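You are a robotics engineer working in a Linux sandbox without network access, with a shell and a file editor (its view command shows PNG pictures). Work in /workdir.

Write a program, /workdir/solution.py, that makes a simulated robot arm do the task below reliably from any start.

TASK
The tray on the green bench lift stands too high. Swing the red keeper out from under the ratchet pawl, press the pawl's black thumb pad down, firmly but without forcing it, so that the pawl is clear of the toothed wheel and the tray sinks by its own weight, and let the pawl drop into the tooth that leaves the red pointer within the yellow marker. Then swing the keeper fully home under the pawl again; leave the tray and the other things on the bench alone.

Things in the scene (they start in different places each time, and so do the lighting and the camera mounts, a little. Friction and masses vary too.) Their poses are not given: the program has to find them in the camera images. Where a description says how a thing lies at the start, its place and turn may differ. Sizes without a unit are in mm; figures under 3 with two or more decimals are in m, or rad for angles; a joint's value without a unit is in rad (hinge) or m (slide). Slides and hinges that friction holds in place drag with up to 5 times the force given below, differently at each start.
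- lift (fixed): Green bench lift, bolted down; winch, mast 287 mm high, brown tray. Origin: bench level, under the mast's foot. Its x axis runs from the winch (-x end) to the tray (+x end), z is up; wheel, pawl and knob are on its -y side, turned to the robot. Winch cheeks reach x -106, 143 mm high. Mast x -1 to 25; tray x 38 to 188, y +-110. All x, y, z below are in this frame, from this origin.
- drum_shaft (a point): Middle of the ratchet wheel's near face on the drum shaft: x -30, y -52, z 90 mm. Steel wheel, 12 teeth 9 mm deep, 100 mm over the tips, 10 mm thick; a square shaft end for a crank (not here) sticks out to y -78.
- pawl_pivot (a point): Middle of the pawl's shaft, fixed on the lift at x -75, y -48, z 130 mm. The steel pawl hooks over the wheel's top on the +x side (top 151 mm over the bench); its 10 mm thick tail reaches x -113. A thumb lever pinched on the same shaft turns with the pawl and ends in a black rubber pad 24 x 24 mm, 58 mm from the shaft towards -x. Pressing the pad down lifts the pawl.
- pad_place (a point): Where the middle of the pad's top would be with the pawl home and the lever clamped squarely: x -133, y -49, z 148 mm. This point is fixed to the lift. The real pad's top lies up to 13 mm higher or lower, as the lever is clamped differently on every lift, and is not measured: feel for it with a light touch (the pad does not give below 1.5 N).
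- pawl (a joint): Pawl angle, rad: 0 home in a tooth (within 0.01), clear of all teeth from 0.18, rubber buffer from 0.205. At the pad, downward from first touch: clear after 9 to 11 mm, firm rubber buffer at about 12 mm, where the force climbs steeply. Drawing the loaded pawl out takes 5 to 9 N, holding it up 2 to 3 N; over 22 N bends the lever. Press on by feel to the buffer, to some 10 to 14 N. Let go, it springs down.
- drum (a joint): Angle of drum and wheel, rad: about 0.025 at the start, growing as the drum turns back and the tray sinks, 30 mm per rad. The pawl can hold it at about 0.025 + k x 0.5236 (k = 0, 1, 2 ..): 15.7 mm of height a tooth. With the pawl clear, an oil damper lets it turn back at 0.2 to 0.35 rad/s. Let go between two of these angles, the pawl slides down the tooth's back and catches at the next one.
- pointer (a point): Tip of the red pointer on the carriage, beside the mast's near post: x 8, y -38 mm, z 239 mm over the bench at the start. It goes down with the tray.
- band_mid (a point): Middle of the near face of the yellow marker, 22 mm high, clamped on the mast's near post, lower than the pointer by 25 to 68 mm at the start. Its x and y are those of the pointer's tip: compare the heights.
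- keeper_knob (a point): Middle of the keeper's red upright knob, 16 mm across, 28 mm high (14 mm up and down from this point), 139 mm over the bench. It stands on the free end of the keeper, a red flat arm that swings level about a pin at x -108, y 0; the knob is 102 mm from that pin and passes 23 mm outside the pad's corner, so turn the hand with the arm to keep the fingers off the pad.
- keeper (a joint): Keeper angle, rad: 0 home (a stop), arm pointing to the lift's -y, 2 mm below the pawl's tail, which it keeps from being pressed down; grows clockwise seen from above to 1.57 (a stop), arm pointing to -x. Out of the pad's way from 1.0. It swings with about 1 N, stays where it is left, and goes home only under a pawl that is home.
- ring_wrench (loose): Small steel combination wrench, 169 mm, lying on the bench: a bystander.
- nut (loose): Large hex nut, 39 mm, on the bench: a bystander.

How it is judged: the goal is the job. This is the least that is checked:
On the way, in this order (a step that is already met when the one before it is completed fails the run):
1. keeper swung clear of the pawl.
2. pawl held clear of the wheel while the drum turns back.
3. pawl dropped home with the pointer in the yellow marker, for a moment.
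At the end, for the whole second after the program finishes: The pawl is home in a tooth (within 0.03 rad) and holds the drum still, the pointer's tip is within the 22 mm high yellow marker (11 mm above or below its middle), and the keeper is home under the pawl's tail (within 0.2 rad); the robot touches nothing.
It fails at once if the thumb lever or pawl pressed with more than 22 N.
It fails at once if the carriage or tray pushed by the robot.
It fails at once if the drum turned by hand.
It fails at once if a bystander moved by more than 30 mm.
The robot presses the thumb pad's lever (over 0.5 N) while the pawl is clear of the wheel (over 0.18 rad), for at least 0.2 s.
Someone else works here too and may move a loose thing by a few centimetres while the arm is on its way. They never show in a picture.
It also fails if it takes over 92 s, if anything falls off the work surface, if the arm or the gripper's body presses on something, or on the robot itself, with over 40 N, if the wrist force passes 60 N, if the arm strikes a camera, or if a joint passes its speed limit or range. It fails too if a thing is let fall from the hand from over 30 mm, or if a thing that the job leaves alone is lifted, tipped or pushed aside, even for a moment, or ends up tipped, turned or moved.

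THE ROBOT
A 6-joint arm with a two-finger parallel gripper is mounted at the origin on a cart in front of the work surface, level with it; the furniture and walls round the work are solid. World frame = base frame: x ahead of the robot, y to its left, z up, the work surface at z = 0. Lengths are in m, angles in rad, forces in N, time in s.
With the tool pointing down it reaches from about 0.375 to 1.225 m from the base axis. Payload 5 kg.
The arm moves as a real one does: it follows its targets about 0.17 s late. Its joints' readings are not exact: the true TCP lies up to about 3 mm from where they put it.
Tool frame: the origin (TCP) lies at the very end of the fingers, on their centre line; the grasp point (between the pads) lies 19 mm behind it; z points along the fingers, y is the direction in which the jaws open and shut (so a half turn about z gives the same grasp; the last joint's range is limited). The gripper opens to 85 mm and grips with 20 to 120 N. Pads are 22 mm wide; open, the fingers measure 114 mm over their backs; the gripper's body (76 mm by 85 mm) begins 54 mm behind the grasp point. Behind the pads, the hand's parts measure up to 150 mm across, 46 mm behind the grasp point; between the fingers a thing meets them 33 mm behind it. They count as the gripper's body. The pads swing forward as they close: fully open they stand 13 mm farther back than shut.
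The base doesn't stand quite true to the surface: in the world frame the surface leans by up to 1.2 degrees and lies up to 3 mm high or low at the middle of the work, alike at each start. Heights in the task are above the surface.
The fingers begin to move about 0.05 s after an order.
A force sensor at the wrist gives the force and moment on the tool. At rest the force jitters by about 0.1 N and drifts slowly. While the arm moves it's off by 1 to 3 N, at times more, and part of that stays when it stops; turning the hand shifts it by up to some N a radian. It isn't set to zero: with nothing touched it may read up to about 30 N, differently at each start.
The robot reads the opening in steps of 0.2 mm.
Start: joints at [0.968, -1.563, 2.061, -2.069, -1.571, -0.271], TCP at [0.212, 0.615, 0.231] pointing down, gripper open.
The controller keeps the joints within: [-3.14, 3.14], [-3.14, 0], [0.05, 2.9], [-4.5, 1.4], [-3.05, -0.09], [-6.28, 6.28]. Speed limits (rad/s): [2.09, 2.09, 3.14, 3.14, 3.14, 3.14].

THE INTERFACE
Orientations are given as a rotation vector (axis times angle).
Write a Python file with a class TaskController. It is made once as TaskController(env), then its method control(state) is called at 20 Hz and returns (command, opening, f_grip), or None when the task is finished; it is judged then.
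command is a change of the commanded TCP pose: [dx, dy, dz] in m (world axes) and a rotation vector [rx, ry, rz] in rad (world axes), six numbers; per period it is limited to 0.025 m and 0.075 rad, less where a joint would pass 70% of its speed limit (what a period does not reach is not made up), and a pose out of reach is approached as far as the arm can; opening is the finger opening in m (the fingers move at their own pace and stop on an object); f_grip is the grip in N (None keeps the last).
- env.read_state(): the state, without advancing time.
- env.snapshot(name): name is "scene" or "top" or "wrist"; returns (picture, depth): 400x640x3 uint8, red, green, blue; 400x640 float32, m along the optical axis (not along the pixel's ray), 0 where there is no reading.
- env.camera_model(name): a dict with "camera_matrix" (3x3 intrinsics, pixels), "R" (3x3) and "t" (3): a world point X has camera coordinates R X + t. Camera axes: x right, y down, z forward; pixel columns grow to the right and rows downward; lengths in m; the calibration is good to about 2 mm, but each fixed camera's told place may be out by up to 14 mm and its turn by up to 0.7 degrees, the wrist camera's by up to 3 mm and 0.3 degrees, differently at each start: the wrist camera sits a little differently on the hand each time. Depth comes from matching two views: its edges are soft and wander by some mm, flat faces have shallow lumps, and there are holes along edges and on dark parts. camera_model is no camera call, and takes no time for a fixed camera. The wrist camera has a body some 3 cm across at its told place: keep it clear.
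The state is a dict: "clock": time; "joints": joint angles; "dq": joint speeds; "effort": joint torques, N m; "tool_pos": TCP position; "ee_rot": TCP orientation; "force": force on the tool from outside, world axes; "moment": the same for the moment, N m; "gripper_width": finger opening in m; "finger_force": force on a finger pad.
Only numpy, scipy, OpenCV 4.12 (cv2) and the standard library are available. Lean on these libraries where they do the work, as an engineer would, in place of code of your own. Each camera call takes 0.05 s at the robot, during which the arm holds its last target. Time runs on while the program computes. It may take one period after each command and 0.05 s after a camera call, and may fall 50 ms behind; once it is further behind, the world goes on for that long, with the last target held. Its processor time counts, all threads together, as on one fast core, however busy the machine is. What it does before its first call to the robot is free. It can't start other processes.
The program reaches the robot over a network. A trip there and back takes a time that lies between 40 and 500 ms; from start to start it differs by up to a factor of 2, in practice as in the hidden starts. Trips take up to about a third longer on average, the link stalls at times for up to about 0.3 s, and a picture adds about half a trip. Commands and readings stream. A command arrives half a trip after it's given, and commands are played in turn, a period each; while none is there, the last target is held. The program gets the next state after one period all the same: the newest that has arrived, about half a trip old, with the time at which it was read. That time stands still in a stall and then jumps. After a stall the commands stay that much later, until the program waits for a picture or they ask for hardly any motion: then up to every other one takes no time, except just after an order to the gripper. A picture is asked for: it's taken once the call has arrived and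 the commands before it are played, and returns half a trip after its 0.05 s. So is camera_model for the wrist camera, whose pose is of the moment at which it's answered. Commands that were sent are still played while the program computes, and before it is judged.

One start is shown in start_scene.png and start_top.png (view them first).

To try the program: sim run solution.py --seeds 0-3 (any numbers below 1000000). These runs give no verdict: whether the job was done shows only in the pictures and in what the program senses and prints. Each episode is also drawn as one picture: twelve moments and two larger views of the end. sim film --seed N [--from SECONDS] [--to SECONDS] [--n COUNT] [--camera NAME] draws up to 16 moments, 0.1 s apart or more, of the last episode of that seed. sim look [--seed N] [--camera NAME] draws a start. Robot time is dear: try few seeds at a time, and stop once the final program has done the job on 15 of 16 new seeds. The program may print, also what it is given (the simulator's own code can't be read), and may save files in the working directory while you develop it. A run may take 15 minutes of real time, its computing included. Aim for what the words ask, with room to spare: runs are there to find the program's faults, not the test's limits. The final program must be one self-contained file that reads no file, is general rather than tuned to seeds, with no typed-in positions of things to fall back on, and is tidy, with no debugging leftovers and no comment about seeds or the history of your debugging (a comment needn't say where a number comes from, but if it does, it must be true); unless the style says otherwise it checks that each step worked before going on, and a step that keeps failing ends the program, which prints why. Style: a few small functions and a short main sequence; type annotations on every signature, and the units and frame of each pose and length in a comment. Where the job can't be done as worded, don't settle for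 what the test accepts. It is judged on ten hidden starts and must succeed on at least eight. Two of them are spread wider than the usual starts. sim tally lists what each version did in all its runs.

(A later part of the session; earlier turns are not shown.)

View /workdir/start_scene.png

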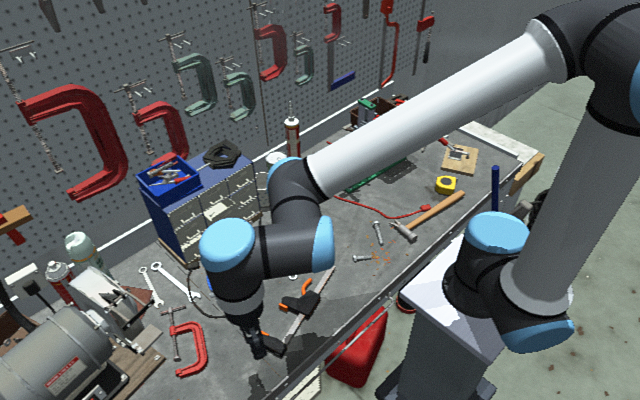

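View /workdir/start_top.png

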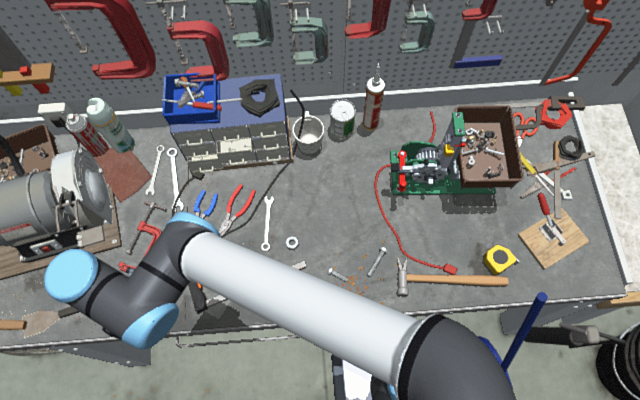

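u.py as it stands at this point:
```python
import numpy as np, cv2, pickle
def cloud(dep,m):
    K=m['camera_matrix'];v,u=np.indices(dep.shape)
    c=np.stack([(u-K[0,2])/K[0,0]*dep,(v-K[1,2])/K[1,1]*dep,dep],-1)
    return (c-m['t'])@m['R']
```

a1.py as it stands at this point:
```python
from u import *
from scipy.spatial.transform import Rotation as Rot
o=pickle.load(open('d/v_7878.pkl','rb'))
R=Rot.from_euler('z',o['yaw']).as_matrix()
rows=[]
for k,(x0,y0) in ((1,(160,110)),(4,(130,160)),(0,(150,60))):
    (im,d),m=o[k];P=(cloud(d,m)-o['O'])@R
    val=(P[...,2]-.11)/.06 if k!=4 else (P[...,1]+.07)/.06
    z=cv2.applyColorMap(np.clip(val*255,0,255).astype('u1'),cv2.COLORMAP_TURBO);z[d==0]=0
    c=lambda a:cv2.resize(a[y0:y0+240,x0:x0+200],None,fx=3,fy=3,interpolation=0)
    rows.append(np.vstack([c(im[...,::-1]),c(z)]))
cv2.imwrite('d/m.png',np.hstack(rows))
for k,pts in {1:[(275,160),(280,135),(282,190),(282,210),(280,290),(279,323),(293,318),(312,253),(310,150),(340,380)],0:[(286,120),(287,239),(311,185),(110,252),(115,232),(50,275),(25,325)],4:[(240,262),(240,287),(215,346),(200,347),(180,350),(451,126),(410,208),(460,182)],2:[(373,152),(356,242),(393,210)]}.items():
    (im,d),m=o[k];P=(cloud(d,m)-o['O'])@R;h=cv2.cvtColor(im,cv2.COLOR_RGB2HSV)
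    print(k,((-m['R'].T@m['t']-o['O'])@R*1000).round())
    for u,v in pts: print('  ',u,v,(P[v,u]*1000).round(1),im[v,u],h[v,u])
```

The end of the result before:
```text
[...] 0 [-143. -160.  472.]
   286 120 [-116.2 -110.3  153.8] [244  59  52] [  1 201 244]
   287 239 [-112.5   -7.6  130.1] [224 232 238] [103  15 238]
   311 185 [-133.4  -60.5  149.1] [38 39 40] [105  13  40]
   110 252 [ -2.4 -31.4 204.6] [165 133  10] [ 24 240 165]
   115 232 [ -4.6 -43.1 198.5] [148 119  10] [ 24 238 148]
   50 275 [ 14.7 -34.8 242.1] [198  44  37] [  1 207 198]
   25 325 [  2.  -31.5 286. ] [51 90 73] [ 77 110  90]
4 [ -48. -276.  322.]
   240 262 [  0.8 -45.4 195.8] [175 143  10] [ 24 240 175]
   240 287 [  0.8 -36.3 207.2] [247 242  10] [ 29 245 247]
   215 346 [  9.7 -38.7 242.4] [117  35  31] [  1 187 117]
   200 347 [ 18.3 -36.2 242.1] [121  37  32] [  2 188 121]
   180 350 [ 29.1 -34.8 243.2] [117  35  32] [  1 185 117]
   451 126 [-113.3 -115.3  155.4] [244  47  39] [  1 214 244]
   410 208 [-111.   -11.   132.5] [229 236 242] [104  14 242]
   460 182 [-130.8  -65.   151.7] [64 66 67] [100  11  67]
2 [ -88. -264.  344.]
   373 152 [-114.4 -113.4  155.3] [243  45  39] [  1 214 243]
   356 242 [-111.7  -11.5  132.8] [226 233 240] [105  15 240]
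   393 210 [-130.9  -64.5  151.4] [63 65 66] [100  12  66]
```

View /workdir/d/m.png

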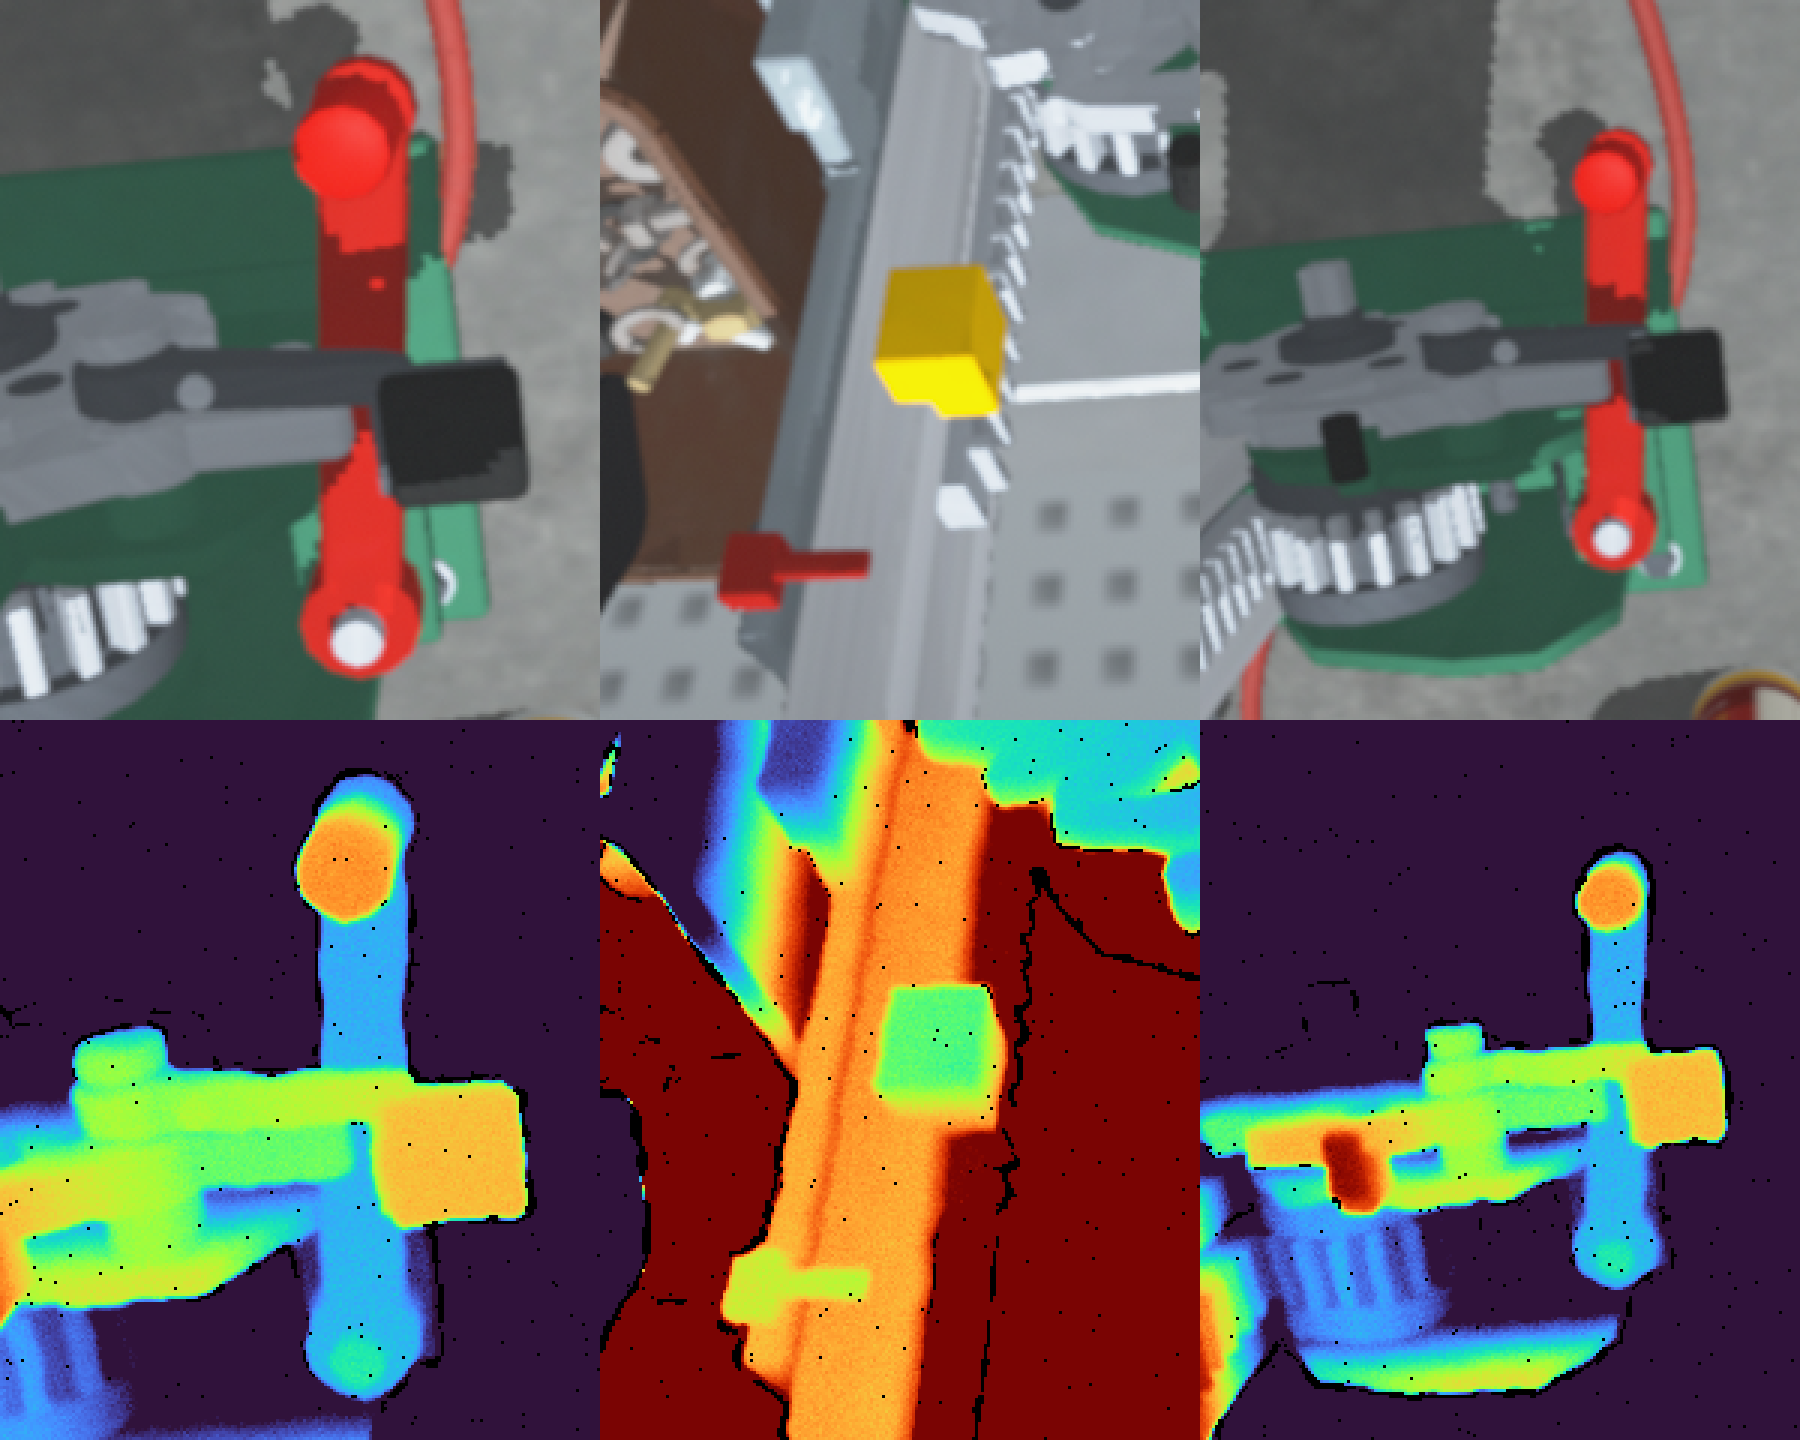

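```bash
cd /workdir; cat > solution.py <<'E'
"""Lower a ratchet bench lift until its pointer stands in the yellow marker.

Units are m, rad, N and s throughout. "World" is the robot's base frame; "lift" is the lift's
frame (origin under the mast, x towards the tray, y away from the robot, z up).
Steps that take time are generators that yield one command per control period.
"""
from dataclasses import dataclass
from typing import Any, Generator, Optional

import cv2
import numpy as np
from scipy.spatial.transform import Rotation

Array = np.ndarray
Command = tuple[Array, float, float]
Steps = Generator[Command, None, Any]

PERIOD = 0.05  # s
UP = np.array([0.0, 0.0, 1.0])

# The lift.
KEEPER_PIN = np.array([-0.108, 0.0, 0.153])  # m, lift: on the pin's axis, level with the knob's top
PAWL_PIVOT = np.array([-0.075, -0.048, 0.130])  # m, lift
PAD_PLACE = np.array([-0.133, -0.049, 0.148])  # m, lift
POINTER_TIP = np.array([0.008, -0.038, 0.239])  # m, lift, at the start
MAST_TOP = np.array([0.012, 0.0, 0.287])  # m, lift
KEEPER_LENGTH = 0.102  # m, pin to knob
TOOTH_DROP = 0.0157  # m of tray height per tooth
FASTEST_SINK = 0.35 * 0.030  # m/s
MARKER_HALF = 0.011  # m, half the marker's height

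# The hand.
JAWS_OPEN, JAWS_WIDE, JAWS_CAGE, JAWS_SHUT = 0.085, 0.036, 0.019, 0.0  # m
GRIP = 20.0  # N
HAND_DOWN = Rotation.from_matrix([[0, -1, 0], [-1, 0, 0], [0, 0, -1]])  # lift: jaws along x
KEEPER_VIEW = np.array([-0.125, -0.050, 0.270])  # m, lift: TCP for looking at keeper and pad
MARKER_VIEW = np.array([-0.010, -0.105, 0.280])  # m, lift: TCP for looking at the marker
MARKER_TILT = 0.45  # rad about the lift's x
TRAVEL_HEIGHT = 0.350  # m, world z of the TCP when crossing the bench
HOVER_HEIGHT = 0.195  # m, lift z of the TCP when crossing the winch
CAGE_DEPTH = 0.018  # m, TCP below the knob's top
KEEPER_OPEN = 1.45  # rad


class Failure(Exception):
    """A step did not work; the message says why."""


@dataclass
class Frame:
    """A frame given by its origin (m, world) and its turn from the world's axes."""

    origin: Array
    turn: Rotation

    def to_world(self, points: Array) -> Array:
        return self.origin + points @ self.turn.as_matrix().T

    def from_world(self, points: Array) -> Array:
        return (points - self.origin) @ self.turn.as_matrix()


def about_z(angle: float) -> Rotation:
    return Rotation.from_rotvec(angle * UP)


def heading(vector: Array) -> float:
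    return float(np.arctan2(vector[1], vector[0]))


def frame_through(seen: Array, known: Array, seen_aim: Array, known_aim: Array) -> Frame:
    """The upright frame that puts `known` on `seen` and lines up the two aims.

    Seen points: m, world. Known points: m, lift."""
    turn = about_z(heading(seen_aim - seen) - heading(known_aim - known))
    return Frame(seen - turn.apply(known), turn)


def ramp(duration: float) -> Array:
    """Shares from 0 to 1 that start and end gently, one per period."""
    count = int(np.ceil(duration / PERIOD))
    return (1 - np.cos(np.pi * np.arange(1, count + 1) / count)) / 2


class Arm:
    """The newest state and the commanded TCP pose (m, world) and opening (m)."""

    def __init__(self, env: Any, state: dict) -> None:
        self.env, self.state = env, state
        self.position = np.array(state["tool_pos"])
        self.turn = Rotation.from_rotvec(state["ee_rot"])
        self.opening = JAWS_OPEN

    def step(self, position: Array, turn: Rotation) -> Command:
        change = np.r_[position - self.position, (turn * self.turn.inv()).as_rotvec()]
        self.position, self.turn = position, turn
        return change, self.opening, GRIP

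    def move(self, position: Array, turn: Rotation, speed: float = 0.22) -> Steps:
        """Go straight to a pose (m, world) at a mean speed in m/s."""
        start, start_turn = self.position, self.turn
        shift, twist = position - start, (turn * start_turn.inv()).as_rotvec()
        for share in ramp(max(np.linalg.norm(shift) / speed, np.linalg.norm(twist) / 0.75, 0.4)):
            yield self.step(start + share * shift, Rotation.from_rotvec(share * twist) * start_turn)

    def wait(self, duration: float) -> Steps:
        """Stand still; returns the mean force reading (N, world)."""
        forces = []
        for _ in range(round(duration / PERIOD)):
            yield self.step(self.position, self.turn)
            forces.append(self.state["force"])
        return np.mean(forces, axis=0)

    def settle(self) -> Steps:
        """Wait until the readings show the arm at rest on its target."""
        for _ in range(round(3.0 / PERIOD)):
            yield from self.wait(PERIOD)
            if (np.linalg.norm(self.state["tool_pos"] - self.position) < 0.001
                    and np.abs(self.state["dq"]).max() < 0.01):
                return
        raise Failure("the arm did not reach its target")


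# ---------------------------------------------------------------- seeing

def coloured_points(env: Any, camera: str) -> dict[str, Array]:
    """Take a picture and return its points (m, world), sorted by colour."""
    picture, depth = env.snapshot(camera)
    model = env.camera_model(camera)
    hue, saturation, value = cv2.split(cv2.cvtColor(picture, cv2.COLOR_RGB2HSV))
    masks = {
        "red": ((hue < 6) | (hue > 172)) & (saturation > 140) & (value > 50),
        "yellow": (hue > 18) & (hue < 35) & (saturation > 170) & (value > 60),
        "green": (hue > 60) & (hue < 90) & (saturation > 70),
        "dark": (value < 110) & (saturation < 70),
    }
    clouds = {}
    for colour, mask in masks.items():
        rows, columns = np.nonzero(mask & (depth > 0))
        rays = np.c_[columns, rows, np.ones(len(rows))] @ np.linalg.inv(model["camera_matrix"]).T
        clouds[colour] = (rays * depth[rows, columns, None] - model["t"]) @ model["R"]
    return clouds


def select(points: Array, chosen: Array, name: str, least: int = 20) -> Array:
    if np.count_nonzero(chosen) < least:
        raise Failure(f"cannot see the {name}")
    return points[chosen]


def in_box(points: Array, middle: Array, half: tuple[float, float, float]) -> Array:
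    """Which points lie in a box; all lengths in m, in the points' frame."""
    return np.all(np.abs(points - middle) < half, axis=1)


def densest(points: Array, radius: float) -> Array:
    """The fullest ball of the given radius (m) among the points."""
    tree = KDTree(points)
    counts = tree.query_ball_point(points[::4], radius, return_length=True)
    return points[tree.query_ball_point(points[::4][np.argmax(counts)], radius)]


def find_lift(clouds: dict[str, Array]) -> Frame:
    """The lift's rough frame, from the mast's green cap and the red keeper."""
    green, red = clouds["green"], clouds["red"]
    level = select(green, np.abs(green[:, 2] - MAST_TOP[2]) < 0.04, "mast")
    keeper_middle = KEEPER_PIN - [0.0, 0.055, 0.020]  # m, lift
    span = np.linalg.norm((keeper_middle - MAST_TOP)[:2])  # m
    red = red[np.abs(red[:, 2] - keeper_middle[2]) < 0.07]
    while len(level) >= 20:
        cap = np.median(densest(level, 0.05), axis=0)  # m, world
        level = level[np.linalg.norm(level - cap, axis=1) > 0.06]
        offset = red - cap
        beside = ((np.abs(np.linalg.norm(offset[:, :2], axis=1) - span) < 0.04)
                  & (np.abs(offset[:, 2] - (keeper_middle - MAST_TOP)[2]) < 0.03))
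        marker = clouds["yellow"][in_box(clouds["yellow"], cap - 0.09 * UP, (0.07, 0.07, 0.06))]
        if len(marker) >= 5:
            # Seen from above, the keeper lies clockwise of the marker round the mast.
            beside &= np.cross(offset, np.median(marker, axis=0) - cap)[:, 2] > 0
            beside &= offset[:, :2] @ (np.median(marker, axis=0) - cap)[:2] > 0
            if np.count_nonzero(beside) >= 20:
                return frame_through(cap, MAST_TOP, red[beside].mean(axis=0), keeper_middle)
    raise Failure("cannot see the lift")


def find_knob(clouds: dict[str, Array], lift: Frame) -> Array:
    """The middle of the knob's top (m, lift)."""
    red = lift.from_world(clouds["red"])
    offset = red - KEEPER_PIN
    on_arc = ((np.abs(np.linalg.norm(offset[:, :2], axis=1) - KEEPER_LENGTH) < 0.045)
              & np.all(offset[:, :2] < 0.05, axis=1) & (np.abs(offset[:, 2]) < 0.05))
    keeper = select(red, on_arc, "keeper", 200)
    top = np.sort(keeper[:, 2])[-100]  # m, lift z
    return densest(keeper[np.abs(keeper[:, 2] - top) < 0.003], 0.016).mean(axis=0)


def find_pin(clouds: dict[str, Array], lift: Frame, knob: Array) -> Array:
    """The keeper's pin, level with the knob's top; both in m, lift."""
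    red = lift.from_world(clouds["red"]) - knob
    reach = np.linalg.norm(red[:, :2], axis=1)  # m from the knob
    near_pin = in_box(red + knob, KEEPER_PIN, (0.05, 0.05, 0.1))
    boss = select(red, near_pin & (np.abs(reach - KEEPER_LENGTH) < 0.012)
                  & (np.abs(red[:, 2] + 0.028) < 0.005), "keeper's pin")
    return knob + about_z(heading(densest(boss, 0.025).mean(axis=0))).apply([KEEPER_LENGTH, 0, 0])


def find_pad(clouds: dict[str, Array], lift: Frame) -> Array:
    """The middle of the pad's top (m, lift)."""
    dark = lift.from_world(clouds["dark"])
    pad = select(dark, in_box(dark, PAD_PLACE, (0.007, 0.020, 0.020)), "thumb pad", 100)
    _, y, z = np.median(pad, axis=0)
    radius = np.linalg.norm(PAD_PLACE - PAWL_PIVOT)  # m
    return np.array([PAWL_PIVOT[0] - np.sqrt(radius**2 - (z - PAWL_PIVOT[2])**2), y, z])


def find_pointer(clouds: dict[str, Array], lift: Frame) -> tuple[Array, float]:
    """The pointer's tip (m, lift) and its height over the marker's middle (m)."""
    red, yellow = lift.from_world(clouds["red"]), lift.from_world(clouds["yellow"])
    scale = POINTER_TIP - 0.04 * UP, (0.035, 0.035, 0.06)  # m, lift: box round the pointer's path
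    pointer = densest(select(red, in_box(red, *scale), "pointer"), 0.025)
    marker = densest(select(yellow, in_box(yellow, *scale), "marker", 200), 0.025)
    tip_x = np.percentile(pointer[:, 0], 1)
    _, tip_y, tip_z = np.median(pointer[pointer[:, 0] < tip_x + 0.012], axis=0)
    marker_top = np.percentile(marker[:, 2], 85)  # m, lift z: the top face holds the highest points
    return np.array([tip_x, tip_y, tip_z]), float(tip_z - marker_top + MARKER_HALF)


def keeper_angle(knob: Array) -> float:
    """The keeper's angle from home, given its knob (m, lift)."""
    x, y, _ = knob - KEEPER_PIN
    return float(np.arctan2(-x, -y))


def look(arm: Arm, lift: Frame, place: Array, tilt: float = 0.0) -> Steps:
    """Return the wrist camera's points (m, world) with the TCP at `place` (m, lift)."""
    arm.opening = JAWS_OPEN
    yield from arm.move(lift.to_world(place), lift.turn * Rotation.from_euler("x", tilt) * HAND_DOWN)
    yield from arm.settle()
    return coloured_points(arm.env, "wrist")


def survey(arm: Arm) -> Steps:
    """Return the lift's frame, the keeper's angle, the pad (m, lift) and the drop needed (m)."""
    lift = find_lift(coloured_points(arm.env, "top"))
    yield from arm.move(np.r_[arm.position[:2], TRAVEL_HEIGHT], arm.turn)
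    yield from arm.move(np.r_[lift.to_world(KEEPER_VIEW)[:2], TRAVEL_HEIGHT], lift.turn * HAND_DOWN)
    winch = yield from look(arm, lift, KEEPER_VIEW)
    knob = find_knob(winch, lift)
    knob, pin = lift.to_world(np.array([knob, find_pin(winch, lift, knob)]))  # m, world
    lift = Frame(pin - lift.turn.apply(KEEPER_PIN), lift.turn)
    tip, drop = find_pointer((yield from look(arm, lift, MARKER_VIEW, MARKER_TILT)), lift)
    lift = frame_through(pin, KEEPER_PIN, lift.to_world(tip), POINTER_TIP)
    return lift, keeper_angle(lift.from_world(knob)), find_pad(winch, lift), drop


# ---------------------------------------------------------------- the keeper

def knob_pose(lift: Frame, angle: float) -> tuple[Array, Rotation]:
    """The TCP pose (m, world) with a finger on each side of the knob, along its path."""
    swing = about_z(-angle)
    place = KEEPER_PIN + swing.apply([0.0, -KEEPER_LENGTH, -CAGE_DEPTH])  # m, lift
    return lift.to_world(place), lift.turn * swing * HAND_DOWN


def above(lift: Frame, position: Array) -> Array:
    """The point at hover height over a position; both in m, world."""
    return np.r_[position[:2], lift.origin[2] + HOVER_HEIGHT]


def swing_keeper(arm: Arm, lift: Frame, start: float, end: float) -> Steps:
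    """Cage the knob loosely, so that nothing strains the pin, and lead it between two angles."""
    position, turn = knob_pose(lift, start)
    arm.opening = JAWS_WIDE
    yield from arm.move(above(lift, position), turn)
    yield from arm.move(position, turn, speed=0.07)
    arm.opening = JAWS_CAGE
    yield from arm.wait(0.3)
    for share in ramp(max(abs(end - start) / 0.6, 0.5)):
        yield arm.step(*knob_pose(lift, start + share * (end - start)))


def seat_keeper(arm: Arm, lift: Frame, start: float) -> Steps:
    yield from arm.settle()
    rest = yield from arm.wait(0.2)
    for angle in np.arange(start, -0.08, -0.025 * PERIOD):
        yield arm.step(*knob_pose(lift, angle))
        if lift.turn.inv().apply(rest - arm.state["force"])[0] > 6:
            return
    raise Failure("did not feel the keeper's home stop")


def leave_knob(arm: Arm, lift: Frame) -> Steps:
    arm.opening = JAWS_WIDE
    yield from arm.wait(0.4)
    yield from arm.move(above(lift, arm.position), arm.turn, speed=0.1)


# ---------------------------------------------------------------- the pawl

def press(arm: Arm, lift: Frame, pad: Array, teeth: int) -> Steps:
    spoke = pad - 0.006 * UP - PAWL_PIVOT
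    stroke = lift.turn.apply([spoke[2] / spoke[0], 0.0, -1.0])
    start = lift.to_world(pad - [0.002, 0, 0]) - 0.007 * stroke
    turn = lift.turn * HAND_DOWN
    arm.opening = JAWS_SHUT
    yield from arm.move(above(lift, start), turn)
    yield from arm.move(start, turn, speed=0.06)
    yield from arm.settle()
    rest = yield from arm.wait(0.3)
    for depth in np.arange(0, 0.025, 0.002 * PERIOD):
        yield arm.step(start + depth * stroke, turn)
        if (arm.state["force"] - rest)[2] > 7 and depth > 0.016:
            break
    yield from arm.wait(0.6)
    yield from arm.move(start, turn, speed=0.04)
    yield from arm.move(above(lift, start), turn)


def lower_lift(arm: Arm) -> Steps:
    lift, angle, pad, drop = yield from survey(arm)
    print(lift.origin, lift.turn.as_rotvec(), angle, pad, drop)
    yield from swing_keeper(arm, lift, angle, KEEPER_OPEN)
    yield from leave_knob(arm, lift)
    angle = keeper_angle(find_knob((yield from look(arm, lift, KEEPER_VIEW)), lift))
    print(angle)
    yield from press(arm, lift, pad, 1)
    print(find_pointer((yield from look(arm, lift, MARKER_VIEW, MARKER_TILT)), lift))
    yield from swing_keeper(arm, lift, angle, 0.04)
    yield from seat_keeper(arm, lift, 0.04)
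    yield from leave_knob(arm, lift)
    print(keeper_angle(find_knob((yield from look(arm, lift, KEEPER_VIEW)), lift)))


class TaskController:
    def __init__(self, env: Any) -> None:
        self.arm = Arm(env, env.read_state())
        self.steps = lower_lift(self.arm)

    def control(self, state: dict) -> Optional[Command]:
        self.arm.state = state
        try:
            return next(self.steps, None)
        except Failure as failure:
            print(f"Stopped: {failure}.")
            return None
E
sed -i 's/^from scipy.spatial.transform/from scipy.spatial import KDTree\n&/' solution.py
cat > tail.py <<'E'

import pickle
_TC=TaskController
class _Env:
    def __init__(s,e): s.e=e; s.pics=[]
    def read_state(s): return s.e.read_state()
    def snapshot(s,n): s.last=s.e.snapshot(n); return s.last
    def camera_model(s,n): m=s.e.camera_model(n); s.pics.append((n,s.last,m)); return m
class TaskController(_TC):
    def __init__(s,env): s.E=_Env(env); s.log=[]; super().__init__(s.E)
    def control(s,st):
        c=super().control(st)
        g=s.steps; names=[]
        while g is not None and hasattr(g,'gi_code'): names.append(g.gi_code.co_name); g=g.gi_yieldfrom
        s.log.append((st,s.arm.position.copy(),'/'.join(names[1:])))
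        if c is None:
            tag=int(abs(s.log[0][0]['force'][0])*1000); print('tag',tag)
            pickle.dump((s.log,s.E.pics),open('d/r_%d.pkl'%tag,'wb'))
        return c
E
cat solution.py tail.py > dbg.py; sim run dbg.py --seeds 0
```

```text
seed 0: ran (44.02 s, 0.05 s of it while the program computed)
  peaks (forces smoothed over 0.04 s; joint_speed as a share of its limit): {'wrist_N': 11.62, 'joint_speed': 0.48}
  printed:
    [ 6.36808682e-01 -1.21998868e-01 -9.69046026e-05] [-0.         -0.         -1.64871388] 0.11665349037938334 [-0.13246444 -0.05001555  0.1496682 ] 0.04674993568653428
    1.4268193460297238
    (array([ 0.01151451, -0.03882523,  0.21195961]), 0.015506928139532018)
    -0.011161536218639566
    tag 7878
seed 0 drawn, picture: /workdir/pics/film_3_0.png
1 run
```

```bash
cd /workdir; cat > a2.py <<'E'
from u import *
import sys
log,pics=pickle.load(open(f'd/r_{sys.argv[1]}.pkl','rb'))
np.set_printoptions(suppress=True,linewidth=200)
step=int(sys.argv[3])
for i,(st,p,n) in enumerate(log):
    if any(k in n for k in sys.argv[2].split(',')) and i%step==0: print(i,'%.2f'%st['clock'],n[-22:],'%.1f'%(p[2]*1000),(st['tool_pos']*1000).round(1),(st['force']-log[0][0]['force']).round(1),round(st['gripper_width']*1000,1))
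E
python3 a2.py 7878 press 2; python3 a2.py 7878 keeper,knob 6
```

View /workdir/pics/film_3_0.png

```text
272 14.40 press/move 258.9 [596.7   6.5 269.9] [-9.4 -8.1 -0.1] 85.0
274 14.49 press/move 232.4 [596.7   6.5 269.8] [-9.5 -8.   0.3] 83.6
276 14.60 press/move 205.9 [597.1   7.  265.4] [-9.5 -8.   2. ] 69.3
278 14.70 press/move 194.9 [597.6   8.4 250.1] [-9.3 -8.3  0.7] 54.9
280 14.80 press/move 192.7 [597.7  10.7 227.5] [-9.6 -8.3  0.7] 39.6
282 14.90 press/move 186.6 [597.3  12.8 208.5] [-10.5  -8.8  -2.2] 23.7
284 15.00 press/move 178.0 [597.2  13.8 198.8] [-9.9 -8.7 -0.8] 8.0
286 15.10 press/move 168.9 [597.3  14.1 192.2] [-9.7 -7.4  1. ] 0.0
288 15.20 press/move 161.4 [597.4  14.2 185. ] [-9.3 -8.7  0.2] 0.0
290 15.30 press/move 157.1 [597.4  14.3 176.6] [-9.9 -8.4 -0.2] 0.0
292 15.40 press/settle/wait 156.6 [597.3  14.3 168.4] [-9.3 -8.6  0.5] 0.0
294 15.50 press/settle/wait 156.6 [597.2  14.3 162.1] [-9.3 -8.7  0.2] 0.0
296 15.60 press/settle/wait 156.6 [597.2  14.3 158.6] [-9.  -8.8  0. ] 0.0
298 15.70 press/settle/wait 156.6 [597.2  14.3 157.2] [-9.3 -8.2  0.1] 0.0
300 15.81 press/wait 156.6 [597.3  14.3 156.8] [-9.3 -8.4  0.1] 0.0
302 15.90 press/wait 156.6 [597.3  14.3 156.6] [-9.3 -8.2  0.1] 0.0
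304 16.01 press/wait 156.6 [597.3  14.3 156.6] [-9.4 -8.1  0.2] 0.0
306 16.10 press 156.5 [597.3  14.3 156.6] [-9.1 -8.1  0.3] 0.0
308 16.20 press 156.3 [597.3  14.3 156.6] [-9.3 -8.2  0.1] 0.0
310 16.30 press 156.1 [597.3  14.3 156.5] [-9.3 -8.3  0. ] 0.0
312 16.40 press 155.9 [597.3  14.3 156.4] [-9.7 -8.3  0.1] 0.0
314 16.50 press 155.7 [597.3  14.4 156.2] [-9.3 -8.1  0. ] 0.0
316 16.60 press 155.5 [597.3  14.4 156.1] [-9.4 -8.3  0.3] 0.0
318 16.70 press 155.3 [597.3  14.5 155.8] [-9.5 -8.1  0. ] 0.0
320 16.80 press 155.1 [597.3  14.5 155.6] [-9.3 -8.1  0.2] 0.0
322 16.91 press 154.9 [597.3  14.6 155.4] [-9.2 -8.3  0.1] 0.0
324 17.00 press 154.7 [597.3  14.6 155.2] [-9.4 -8.4  0.2] 0.0
326 17.11 press 154.5 [597.3  14.7 155. ] [-9.4 -8.2  0.5] 0.0
328 17.20 press 154.3 [597.3  14.7 154.8] [-9.3 -8.5  0.2] 0.0
330 17.29 press 154.1 [597.3  14.7 154.7] [-9.5 -8.6  0.1] 0.0
332 17.41 press 153.9 [597.3  14.8 154.4] [-9.3 -8.3 -0.1] 0.0
334 17.50 press 153.7 [597.3  14.8 154.3] [-9.6 -8.5  0.1] 0.0
336 17.60 press 153.5 [597.3  14.9 154.1] [-9.5 -8.5 -0.3] 0.0
338 17.71 press 153.3 [597.3  14.9 153.8] [-9.9 -8.6 -0.1] 0.0
340 17.81 press 153.1 [597.3  15.  153.6] [-9.6 -8.3 -0. ] 0.0
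342 17.91 press 152.9 [597.3  15.  153.4] [-9.6 -8.2 -0.1] 0.0
344 18.01 press 152.7 [597.3  15.1 153.2] [-9.6 -8.3  0.2] 0.0
346 18.11 press 152.5 [597.3  15.1 153. ] [-9.5 -8.2  0.1] 0.0
348 18.21 press 152.3 [597.4  15.2 152.8] [-9.8 -8.3 -0.1] 0.0
350 18.30 press 152.1 [597.4  15.2 152.7] [-9.1 -8.5  0.2] 0.0
352 18.40 press 151.9 [597.4  15.3 152.5] [-9.3 -8.4  0.1] 0.0
354 18.50 press 151.7 [597.4  15.3 152.3] [-9.5 -8.6  0.2] 0.0
356 18.61 press 151.5 [597.4  15.4 152. ] [-9.6 -8.4  0.2] 0.0
358 18.71 press 151.3 [597.4  15.4 151.8] [-9.4 -8.2  0.2] 0.0
360 18.80 press 151.1 [597.4  15.5 151.7] [-9.5 -8.2 -0.1] 0.0
362 18.90 press 150.9 [597.4  15.5 151.4] [-9.4 -8.4  0. ] 0.0
364 19.01 press 150.7 [597.4  15.6 151.2] [-9.5 -8.5 -0.1] 0.0
366 19.11 press 150.5 [597.4  15.6 151. ] [-9.4 -8.6  0.3] 0.0
368 19.20 press 150.3 [597.4  15.7 150.9] [-9.4 -8.5  0.3] 0.0
370 19.29 press 150.1 [597.4  15.7 150.7] [-9.6 -8.5  0. ] 0.0
372 19.40 press 149.9 [597.4  15.8 150.5] [-9.6 -8.6 -0.1] 0.0
374 19.50 press 149.7 [597.4  15.8 150.2] [-9.5 -8.3  0.2] 0.0
376 19.61 press 149.5 [597.4  15.8 150. ] [-9.3 -8.1 -0.1] 0.0
378 19.71 press 149.3 [597.4  15.9 149.8] [-9.5 -8.2  0.4] 0.0
380 19.80 press 149.1 [597.4  15.9 149.7] [-9.4 -8.   0.2] 0.0
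382 19.89 press 148.9 [597.4  16.  149.5] [-9.5 -8.3  0.3] 0.0
384 20.01 press 148.7 [597.4  16.  149.2] [-9.5 -8.2  0.1] 0.0
386 20.11 press 148.5 [597.4  16.1 149.1] [-9.5 -8.6  1.3] -0.0
388 20.21 press 148.3 [597.5  16.1 148.9] [-10.8  -8.3   3.2] -0.0
390 20.31 press 148.1 [597.5  16.1 148.8] [-11.7  -8.3   4.3] -0.0
392 20.40 press 147.9 [597.5  16.2 148.7] [-12.4  -8.6   5.6] -0.0
394 20.50 press 147.7 [597.6  16.2 148.5] [-12.9  -8.7   6.8] -0.0
396 20.60 press 147.5 [597.6  16.2 148.3] [-13.   -8.6   7.2] -0.0
398 20.70 press 147.3 [597.6  16.3 148.1] [-13.1  -8.5   7. ] -0.0
400 20.80 press 147.1 [597.6  16.3 148. ] [-13.2  -8.6   7.3] -0.0
402 20.90 press 146.9 [597.6  16.4 147.8] [-13.1  -8.4   7. ] -0.0
404 21.00 press 146.7 [597.6  16.4 147.5] [-13.4  -8.4   7.1] -0.0
406 21.11 press 146.5 [597.6  16.5 147.3] [-13.1  -8.3   7.4] -0.0
408 21.20 press 146.3 [597.6  16.5 147.2] [-13.3  -8.1   7.5] -0.0
410 21.30 press 146.1 [597.6  16.6 147. ] [-13.2  -7.8   7.1] -0.0
412 21.40 press 145.9 [597.6  16.6 146.7] [-13.1  -7.7   7.2] -0.0
414 21.50 press 145.7 [597.6  16.7 146.6] [-13.2  -7.8   7. ] -0.0
416 21.60 press 145.5 [597.6  16.7 146.4] [-12.9  -7.9   7.2] -0.0
418 21.70 press 145.3 [597.6  16.8 146.2] [-13.2  -8.    6.9] -0.0
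420 21.81 press 145.1 [597.6  16.8 145.9] [-13.   -7.8   7. ] -0.0
422 21.91 press 144.9 [597.6  16.9 145.7] [-12.9  -7.9   7.3] -0.0
424 22.00 press 144.7 [597.7  16.9 145.6] [-13.1  -7.7   7.5] -0.0
426 22.11 press 144.5 [597.7  17.  145.3] [-12.8  -7.8   7.1] -0.0
428 22.15 press 144.3 [597.7  17.  145.3] [-13.1  -7.7   6.9] -0.0
430 22.15 press 144.1 [597.7  17.  145.3] [-13.1  -7.7   6.9] -0.0
432 22.40 press 143.9 [597.7  17.1 144.8] [-12.9  -7.7   7.2] -0.0
434 22.50 press 143.7 [597.7  17.1 144.7] [-12.8  -7.7   7.1] -0.0
436 22.61 press 143.5 [597.7  17.2 144.5] [-13.1  -7.7   7.1] -0.0
438 22.70 press 143.3 [597.7  17.3 144.2] [-12.7  -7.6   6.8] -0.0
440 22.80 press 143.1 [597.7  17.3 144. ] [-12.5  -7.6   6.7] -0.0
442 22.90 press 142.9 [597.7  17.4 143.8] [-12.5  -7.6   6.8] -0.0
444 23.00 press 142.7 [597.7  17.4 143.6] [-12.6  -7.8   6.8] -0.0
446 23.10 press 142.5 [597.7  17.4 143.4] [-12.5  -7.7   6.9] -0.0
448 23.20 press 142.3 [597.7  17.5 143.2] [-12.6  -7.7   6.7] -0.0
450 23.31 press 142.1 [597.7  17.6 143. ] [-12.5  -7.6   6.6] -0.0
452 23.41 press 141.9 [597.7  17.6 142.8] [-12.4  -7.8   6.6] -0.0
454 23.51 press 141.7 [597.7  17.6 142.6] [-12.2  -7.6   6.6] -0.0
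456 23.61 press 141.5 [597.7  17.7 142.4] [-12.1  -7.9   6.5] -0.0
458 23.71 press 141.3 [597.7  17.7 142.2] [-12.4  -8.1   6.5] -0.0
460 23.80 press 141.1 [597.7  17.8 142. ] [-12.   -8.    6.5] -0.0
462 23.91 press 140.9 [597.8  17.8 141.8] [-11.8  -8.2   6.2] -0.0
464 24.01 press 140.7 [597.7  17.9 141.6] [-12.3  -8.1   6.3] -0.0
466 24.06 press 140.5 [597.8  17.9 141.5] [-12.   -8.    5.8] -0.0
468 24.06 press 140.3 [597.8  17.9 141.5] [-12.   -8.    5.8] -0.0
470 24.30 press 140.1 [597.8  18.  141.1] [-11.6  -8.3   6. ] -0.0
472 24.41 press 139.9 [597.8  18.  141. ] [-11.8  -8.1   6. ] -0.0
474 24.50 press 139.7 [597.8  18.  140.8] [-11.9  -8.6   6. ] -0.0
476 24.61 press 139.5 [597.8  18.1 140.5] [-11.4  -8.2   6.1] -0.0
478 24.70 press 139.3 [597.8  18.2 140.2] [-11.8  -8.3   5.6] -0.0
480 24.80 press 139.1 [597.8  18.2 140. ] [-11.7  -8.1   5.7] -0.0
482 24.90 press 138.9 [597.8  18.3 139.8] [-11.5  -8.3   5.4] -0.0
484 25.00 press 138.7 [597.8  18.3 139.6] [-11.6  -8.6   5.4] -0.0
486 25.11 press 138.5 [597.8  18.4 139.4] [-11.4  -8.6   5. ] 0.0
488 25.21 press 138.3 [597.8  18.4 139.1] [-11.2  -8.7   5.6] 0.0
490 25.30 press 138.1 [597.8  18.4 139. ] [-11.2  -8.9   5.3] 0.0
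492 25.40 press 137.9 [597.8  18.5 138.8] [-11.3  -9.    5.3] 0.0
494 25.51 press 137.7 [597.8  18.5 138.5] [-11.1  -9.2   5.3] 0.0
496 25.61 press 137.5 [597.8  18.6 138.3] [-10.9  -9.1   5. ] 0.0
498 25.70 press 137.3 [597.8  18.7 138.1] [-9.2 -8.   2.8] -0.0
500 25.80 press 137.1 [597.8  18.7 137.9] [-9.3 -8.   2.5] -0.0
502 25.90 press 136.9 [597.9  18.8 137.7] [-9.  -7.9  2.7] -0.0
504 26.00 press 136.7 [597.9  18.8 137.5] [-9.  -8.2  2.7] -0.0
506 26.11 press 136.5 [597.9  18.9 137.3] [-8.8 -8.5  2.9] -0.0
508 26.20 press 136.3 [597.9  18.9 137.1] [-9.2 -8.6  2.5] -0.0
510 26.30 press 136.1 [597.9  18.9 136.9] [-8.9 -8.5  2.3] -0.0
512 26.41 press 135.9 [597.9  19.  136.7] [-9.  -8.8  2.7] 0.0
514 26.50 press 135.7 [597.9  19.  136.6] [-9.6 -8.9  4.4] 0.0
516 26.60 press 135.5 [598.   19.  136.4] [-10.4  -9.1   5.8] 0.0
518 26.70 press/wait 135.4 [598.   19.1 136.3] [-11.   -9.1   7.3] 0.0
520 26.80 press/wait 135.4 [598.1  19.1 136.2] [-11.9  -9.6   8.9] 0.0
522 26.91 press/wait 135.4 [598.1  19.1 136.1] [-12.5  -9.4  10.3] 0.0
524 26.92 press/wait 135.4 [598.1  19.1 136.1] [-12.5  -9.5  10.5] 0.0
526 26.92 press/wait 135.4 [598.1  19.1 136.1] [-12.5  -9.5  10.5] 0.0
528 27.20 press/wait 135.4 [598.2  19.1 136. ] [-13.1  -9.7  11.2] 0.0
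530 27.31 press/move 135.8 [598.2  19.1 136. ] [-13.   -9.6  11.2] 0.0
532 27.40 press/move 139.0 [598.2  19.1 136. ] [-12.9  -9.6  11.2] 0.0
534 27.50 press/move 144.5 [598.2  19.1 136.1] [-12.6  -9.3  10.6] 0.0
536 27.60 press/move 150.4 [598.   18.9 136.7] [-9.8 -8.7  2.4] 0.0
538 27.71 press/move 154.9 [597.7  18.4 139.4] [-9.  -7.1  1.4] -0.0
540 27.81 press/move 156.6 [597.5  17.3 143.9] [-9.  -7.8  0.3] 0.0
542 27.90 press/move 162.2 [597.5  16.2 148.6] [-8.9 -9.  -0.1] 0.0
544 28.00 press/move 175.7 [597.4  15.2 152.9] [-9.2 -8.3  0.5] 0.0
546 28.10 press/move 189.3 [597.3  14.6 156.1] [-8.9 -8.4 -0.3] 0.0
548 28.21 press/move 194.9 [597.1  14.4 163. ] [-10.2  -7.3  -0.5] 0.0
120 6.58 swing_keeper/move 275.0 [526.8 -95.7 279.9] [-8.1 -7.8 -3.3] 85.0
126 6.88 swing_keeper/move 222.3 [529.2 -83.1 269.1] [-8.1 -8.4 -0.3] 53.7
132 7.19 swing_keeper/move 194.4 [540.7 -24.6 219.7] [-9.  -6.4  0.7] 36.1
138 7.49 swing_keeper/move 175.2 [545.1   3.5 194.2] [-9.3 -6.8  0.9] 36.1
144 7.79 swing_keeper/move 145.6 [545.3   5.3 172.5] [-9.4 -6.8  0.5] 36.1
150 8.09 swing_keeper/wait 134.9 [545.1   5.4 145.1] [-9.7 -6.9  0.3] 36.1
156 8.38 swing_keeper 134.9 [545.1   5.4 135.5] [-10.3  -8.7   1.6] 19.0
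162 8.68 swing_keeper 134.9 [545.4   6.  135. ] [-10.   -9.1   1.1] 19.0
168 8.99 swing_keeper 134.9 [547.6  14.5 135. ] [-9.9 -9.3  2.6] 19.0
174 9.28 swing_keeper 134.9 [554.1  30.5 135. ] [-8.8 -7.4  1.4] 19.0
180 9.58 swing_keeper 134.9 [568.2  51.6 135.1] [-7.3 -5.   0.4] 19.0
186 9.88 swing_keeper 134.9 [585.6  67.7 135. ] [-8.4 -4.3  0.4] 19.0
192 10.19 swing_keeper 134.9 [609.1  80.5 135. ] [-7.  -0.7  0.9] 19.0
198 10.48 swing_keeper 134.9 [628.   85.9 134.9] [-4.4 -1.7  0.8] 19.0
204 10.78 leave_knob/wait 134.9 [638.8  87.4 134.9] [-5.1 -1.7  0.6] 19.0
210 11.08 leave_knob/move 138.9 [640.8  87.6 134.9] [-3.1 -0.1 -0.4] 36.1
216 11.38 leave_knob/move 179.9 [640.6  87.6 139. ] [-3.3 -0.4 -1. ] 36.1
582 30.12 swing_keeper/move 277.8 [ 532.9 -103.8  279.9] [-8.2 -8.3 -3.3] 81.7
588 30.41 swing_keeper/move 267.5 [ 535.  -100.1  278.2] [-8.  -8.5 -3.2] 39.6
594 30.72 swing_keeper/move 250.5 [543.  -85.7 271.8] [-10.7  -7.1  -3.9] 36.1
600 31.02 swing_keeper/move 230.8 [561.1 -53.  257.2] [-9.5 -5.  -2.4] 36.1
606 31.32 swing_keeper/move 212.4 [584.8 -10.5 238.5] [-6.4 -3.4 -2.4] 36.1
612 31.62 swing_keeper/move 199.5 [608.7  32.7 219.3] [-6.5 -1.1 -0.3] 36.1
618 31.82 swing_keeper/move 194.9 [622.   57.  208.5] [-3.   0.3 -0.4] 36.1
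624 32.22 swing_keeper/move 179.9 [636.9  84.4 196.2] [-3.   0.1 -0.2] 36.1
630 32.52 swing_keeper/move 149.9 [638.6  87.3 188.4] [-3.2  0.2  0.5] 36.1
636 32.82 swing_keeper/move 134.9 [638.6  87.4 162.7] [-3.  -0.5  1. ] 36.1
642 33.12 swing_keeper/wait 134.9 [638.4  87.5 139.4] [-2.6  0.7 -0.2] 36.1
648 33.42 swing_keeper 134.9 [638.5  87.5 135.1] [-3.   0.   0.1] 19.0
654 33.72 swing_keeper 134.9 [636.1  87.2 134.9] [-1.7  0.2 -0.1] 19.0
660 34.02 swing_keeper 134.9 [624.7  85.5 134.9] [-3.3  1.1  1.3] 19.0
666 34.32 swing_keeper 134.9 [605.1  79.2 135. ] [-4.5  0.6 -2.2] 19.0
672 34.62 swing_keeper 134.9 [582.7  65.7 134.9] [-8.1 -0.4 -0.2] 19.0
678 34.92 swing_keeper 134.9 [563.   45.3 134.9] [-9.2 -0.6 -0.5] 19.0
684 35.22 swing_keeper 134.9 [551.1  24.4 134.8] [-9.9 -3.9  0.3] 19.0
690 35.52 eat_keeper/settle/wait 134.9 [545.5   7.2 134.8] [-10.2  -5.8  -0.2] 19.0
696 35.82 eat_keeper/settle/wait 134.9 [543.9  -1.1 134.7] [-10.1  -6.1  -1.3] 19.0
702 36.12 seat_keeper/wait 134.9 [543.8  -2.1 134.7] [-9.9 -6.4 -0.8] 19.0
708 36.42 seat_keeper 134.9 [543.8  -2.2 134.8] [-9.9 -6.2 -0.9] 19.0
714 36.72 seat_keeper 134.9 [543.7  -2.6 134.7] [-10.1  -6.4  -1. ] 19.0
720 37.02 seat_keeper 134.9 [543.6  -3.4 134.7] [-9.7 -6.4 -0.9] 19.0
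726 37.32 seat_keeper 134.9 [543.5  -4.1 134.7] [-10.1  -6.7  -0.9] 19.0
732 37.62 seat_keeper 134.9 [543.5  -4.9 134.7] [-10.2  -6.7  -1.1] 19.0
738 37.92 seat_keeper 134.9 [543.4  -5.7 134.7] [-10.3  -6.9  -0.7] 19.0
744 38.22 seat_keeper 134.9 [543.3  -6.4 134.7] [-10.3  -7.   -0.6] 19.0
750 38.52 seat_keeper 134.9 [543.3  -7.2 134.7] [-10.3  -6.9  -0.6] 19.0
756 38.82 seat_keeper 134.9 [543.2  -7.9 134.7] [-10.4  -6.5  -0.8] 19.0
762 39.12 seat_keeper 134.9 [543.2  -8.7 134.7] [-10.6  -6.5  -0.8] 19.0
768 39.42 seat_keeper 134.9 [543.1  -9.4 134.7] [-10.7  -6.8  -0.5] 19.0
774 39.72 seat_keeper 134.9 [543.1 -10.2 134.7] [-10.4  -6.9  -0.5] 19.0
780 40.02 seat_keeper 134.9 [543.1 -11.  134.7] [-10.7  -6.8  -0.8] 19.0
786 40.32 seat_keeper 134.9 [543.  -11.6 134.7] [-10.1  -3.   -0.2] 19.0
792 40.62 leave_knob/wait 134.9 [543.1 -12.2 134.7] [-9.4 -8.9 -0.1] 22.5
798 40.92 leave_knob/move 138.9 [543.2 -12.9 134.9] [-9.4 -8.4  0.3] 36.1
804 41.22 leave_knob/move 179.9 [543.  -12.8 142.7] [-9.8 -8.9 -0.2] 36.1
```

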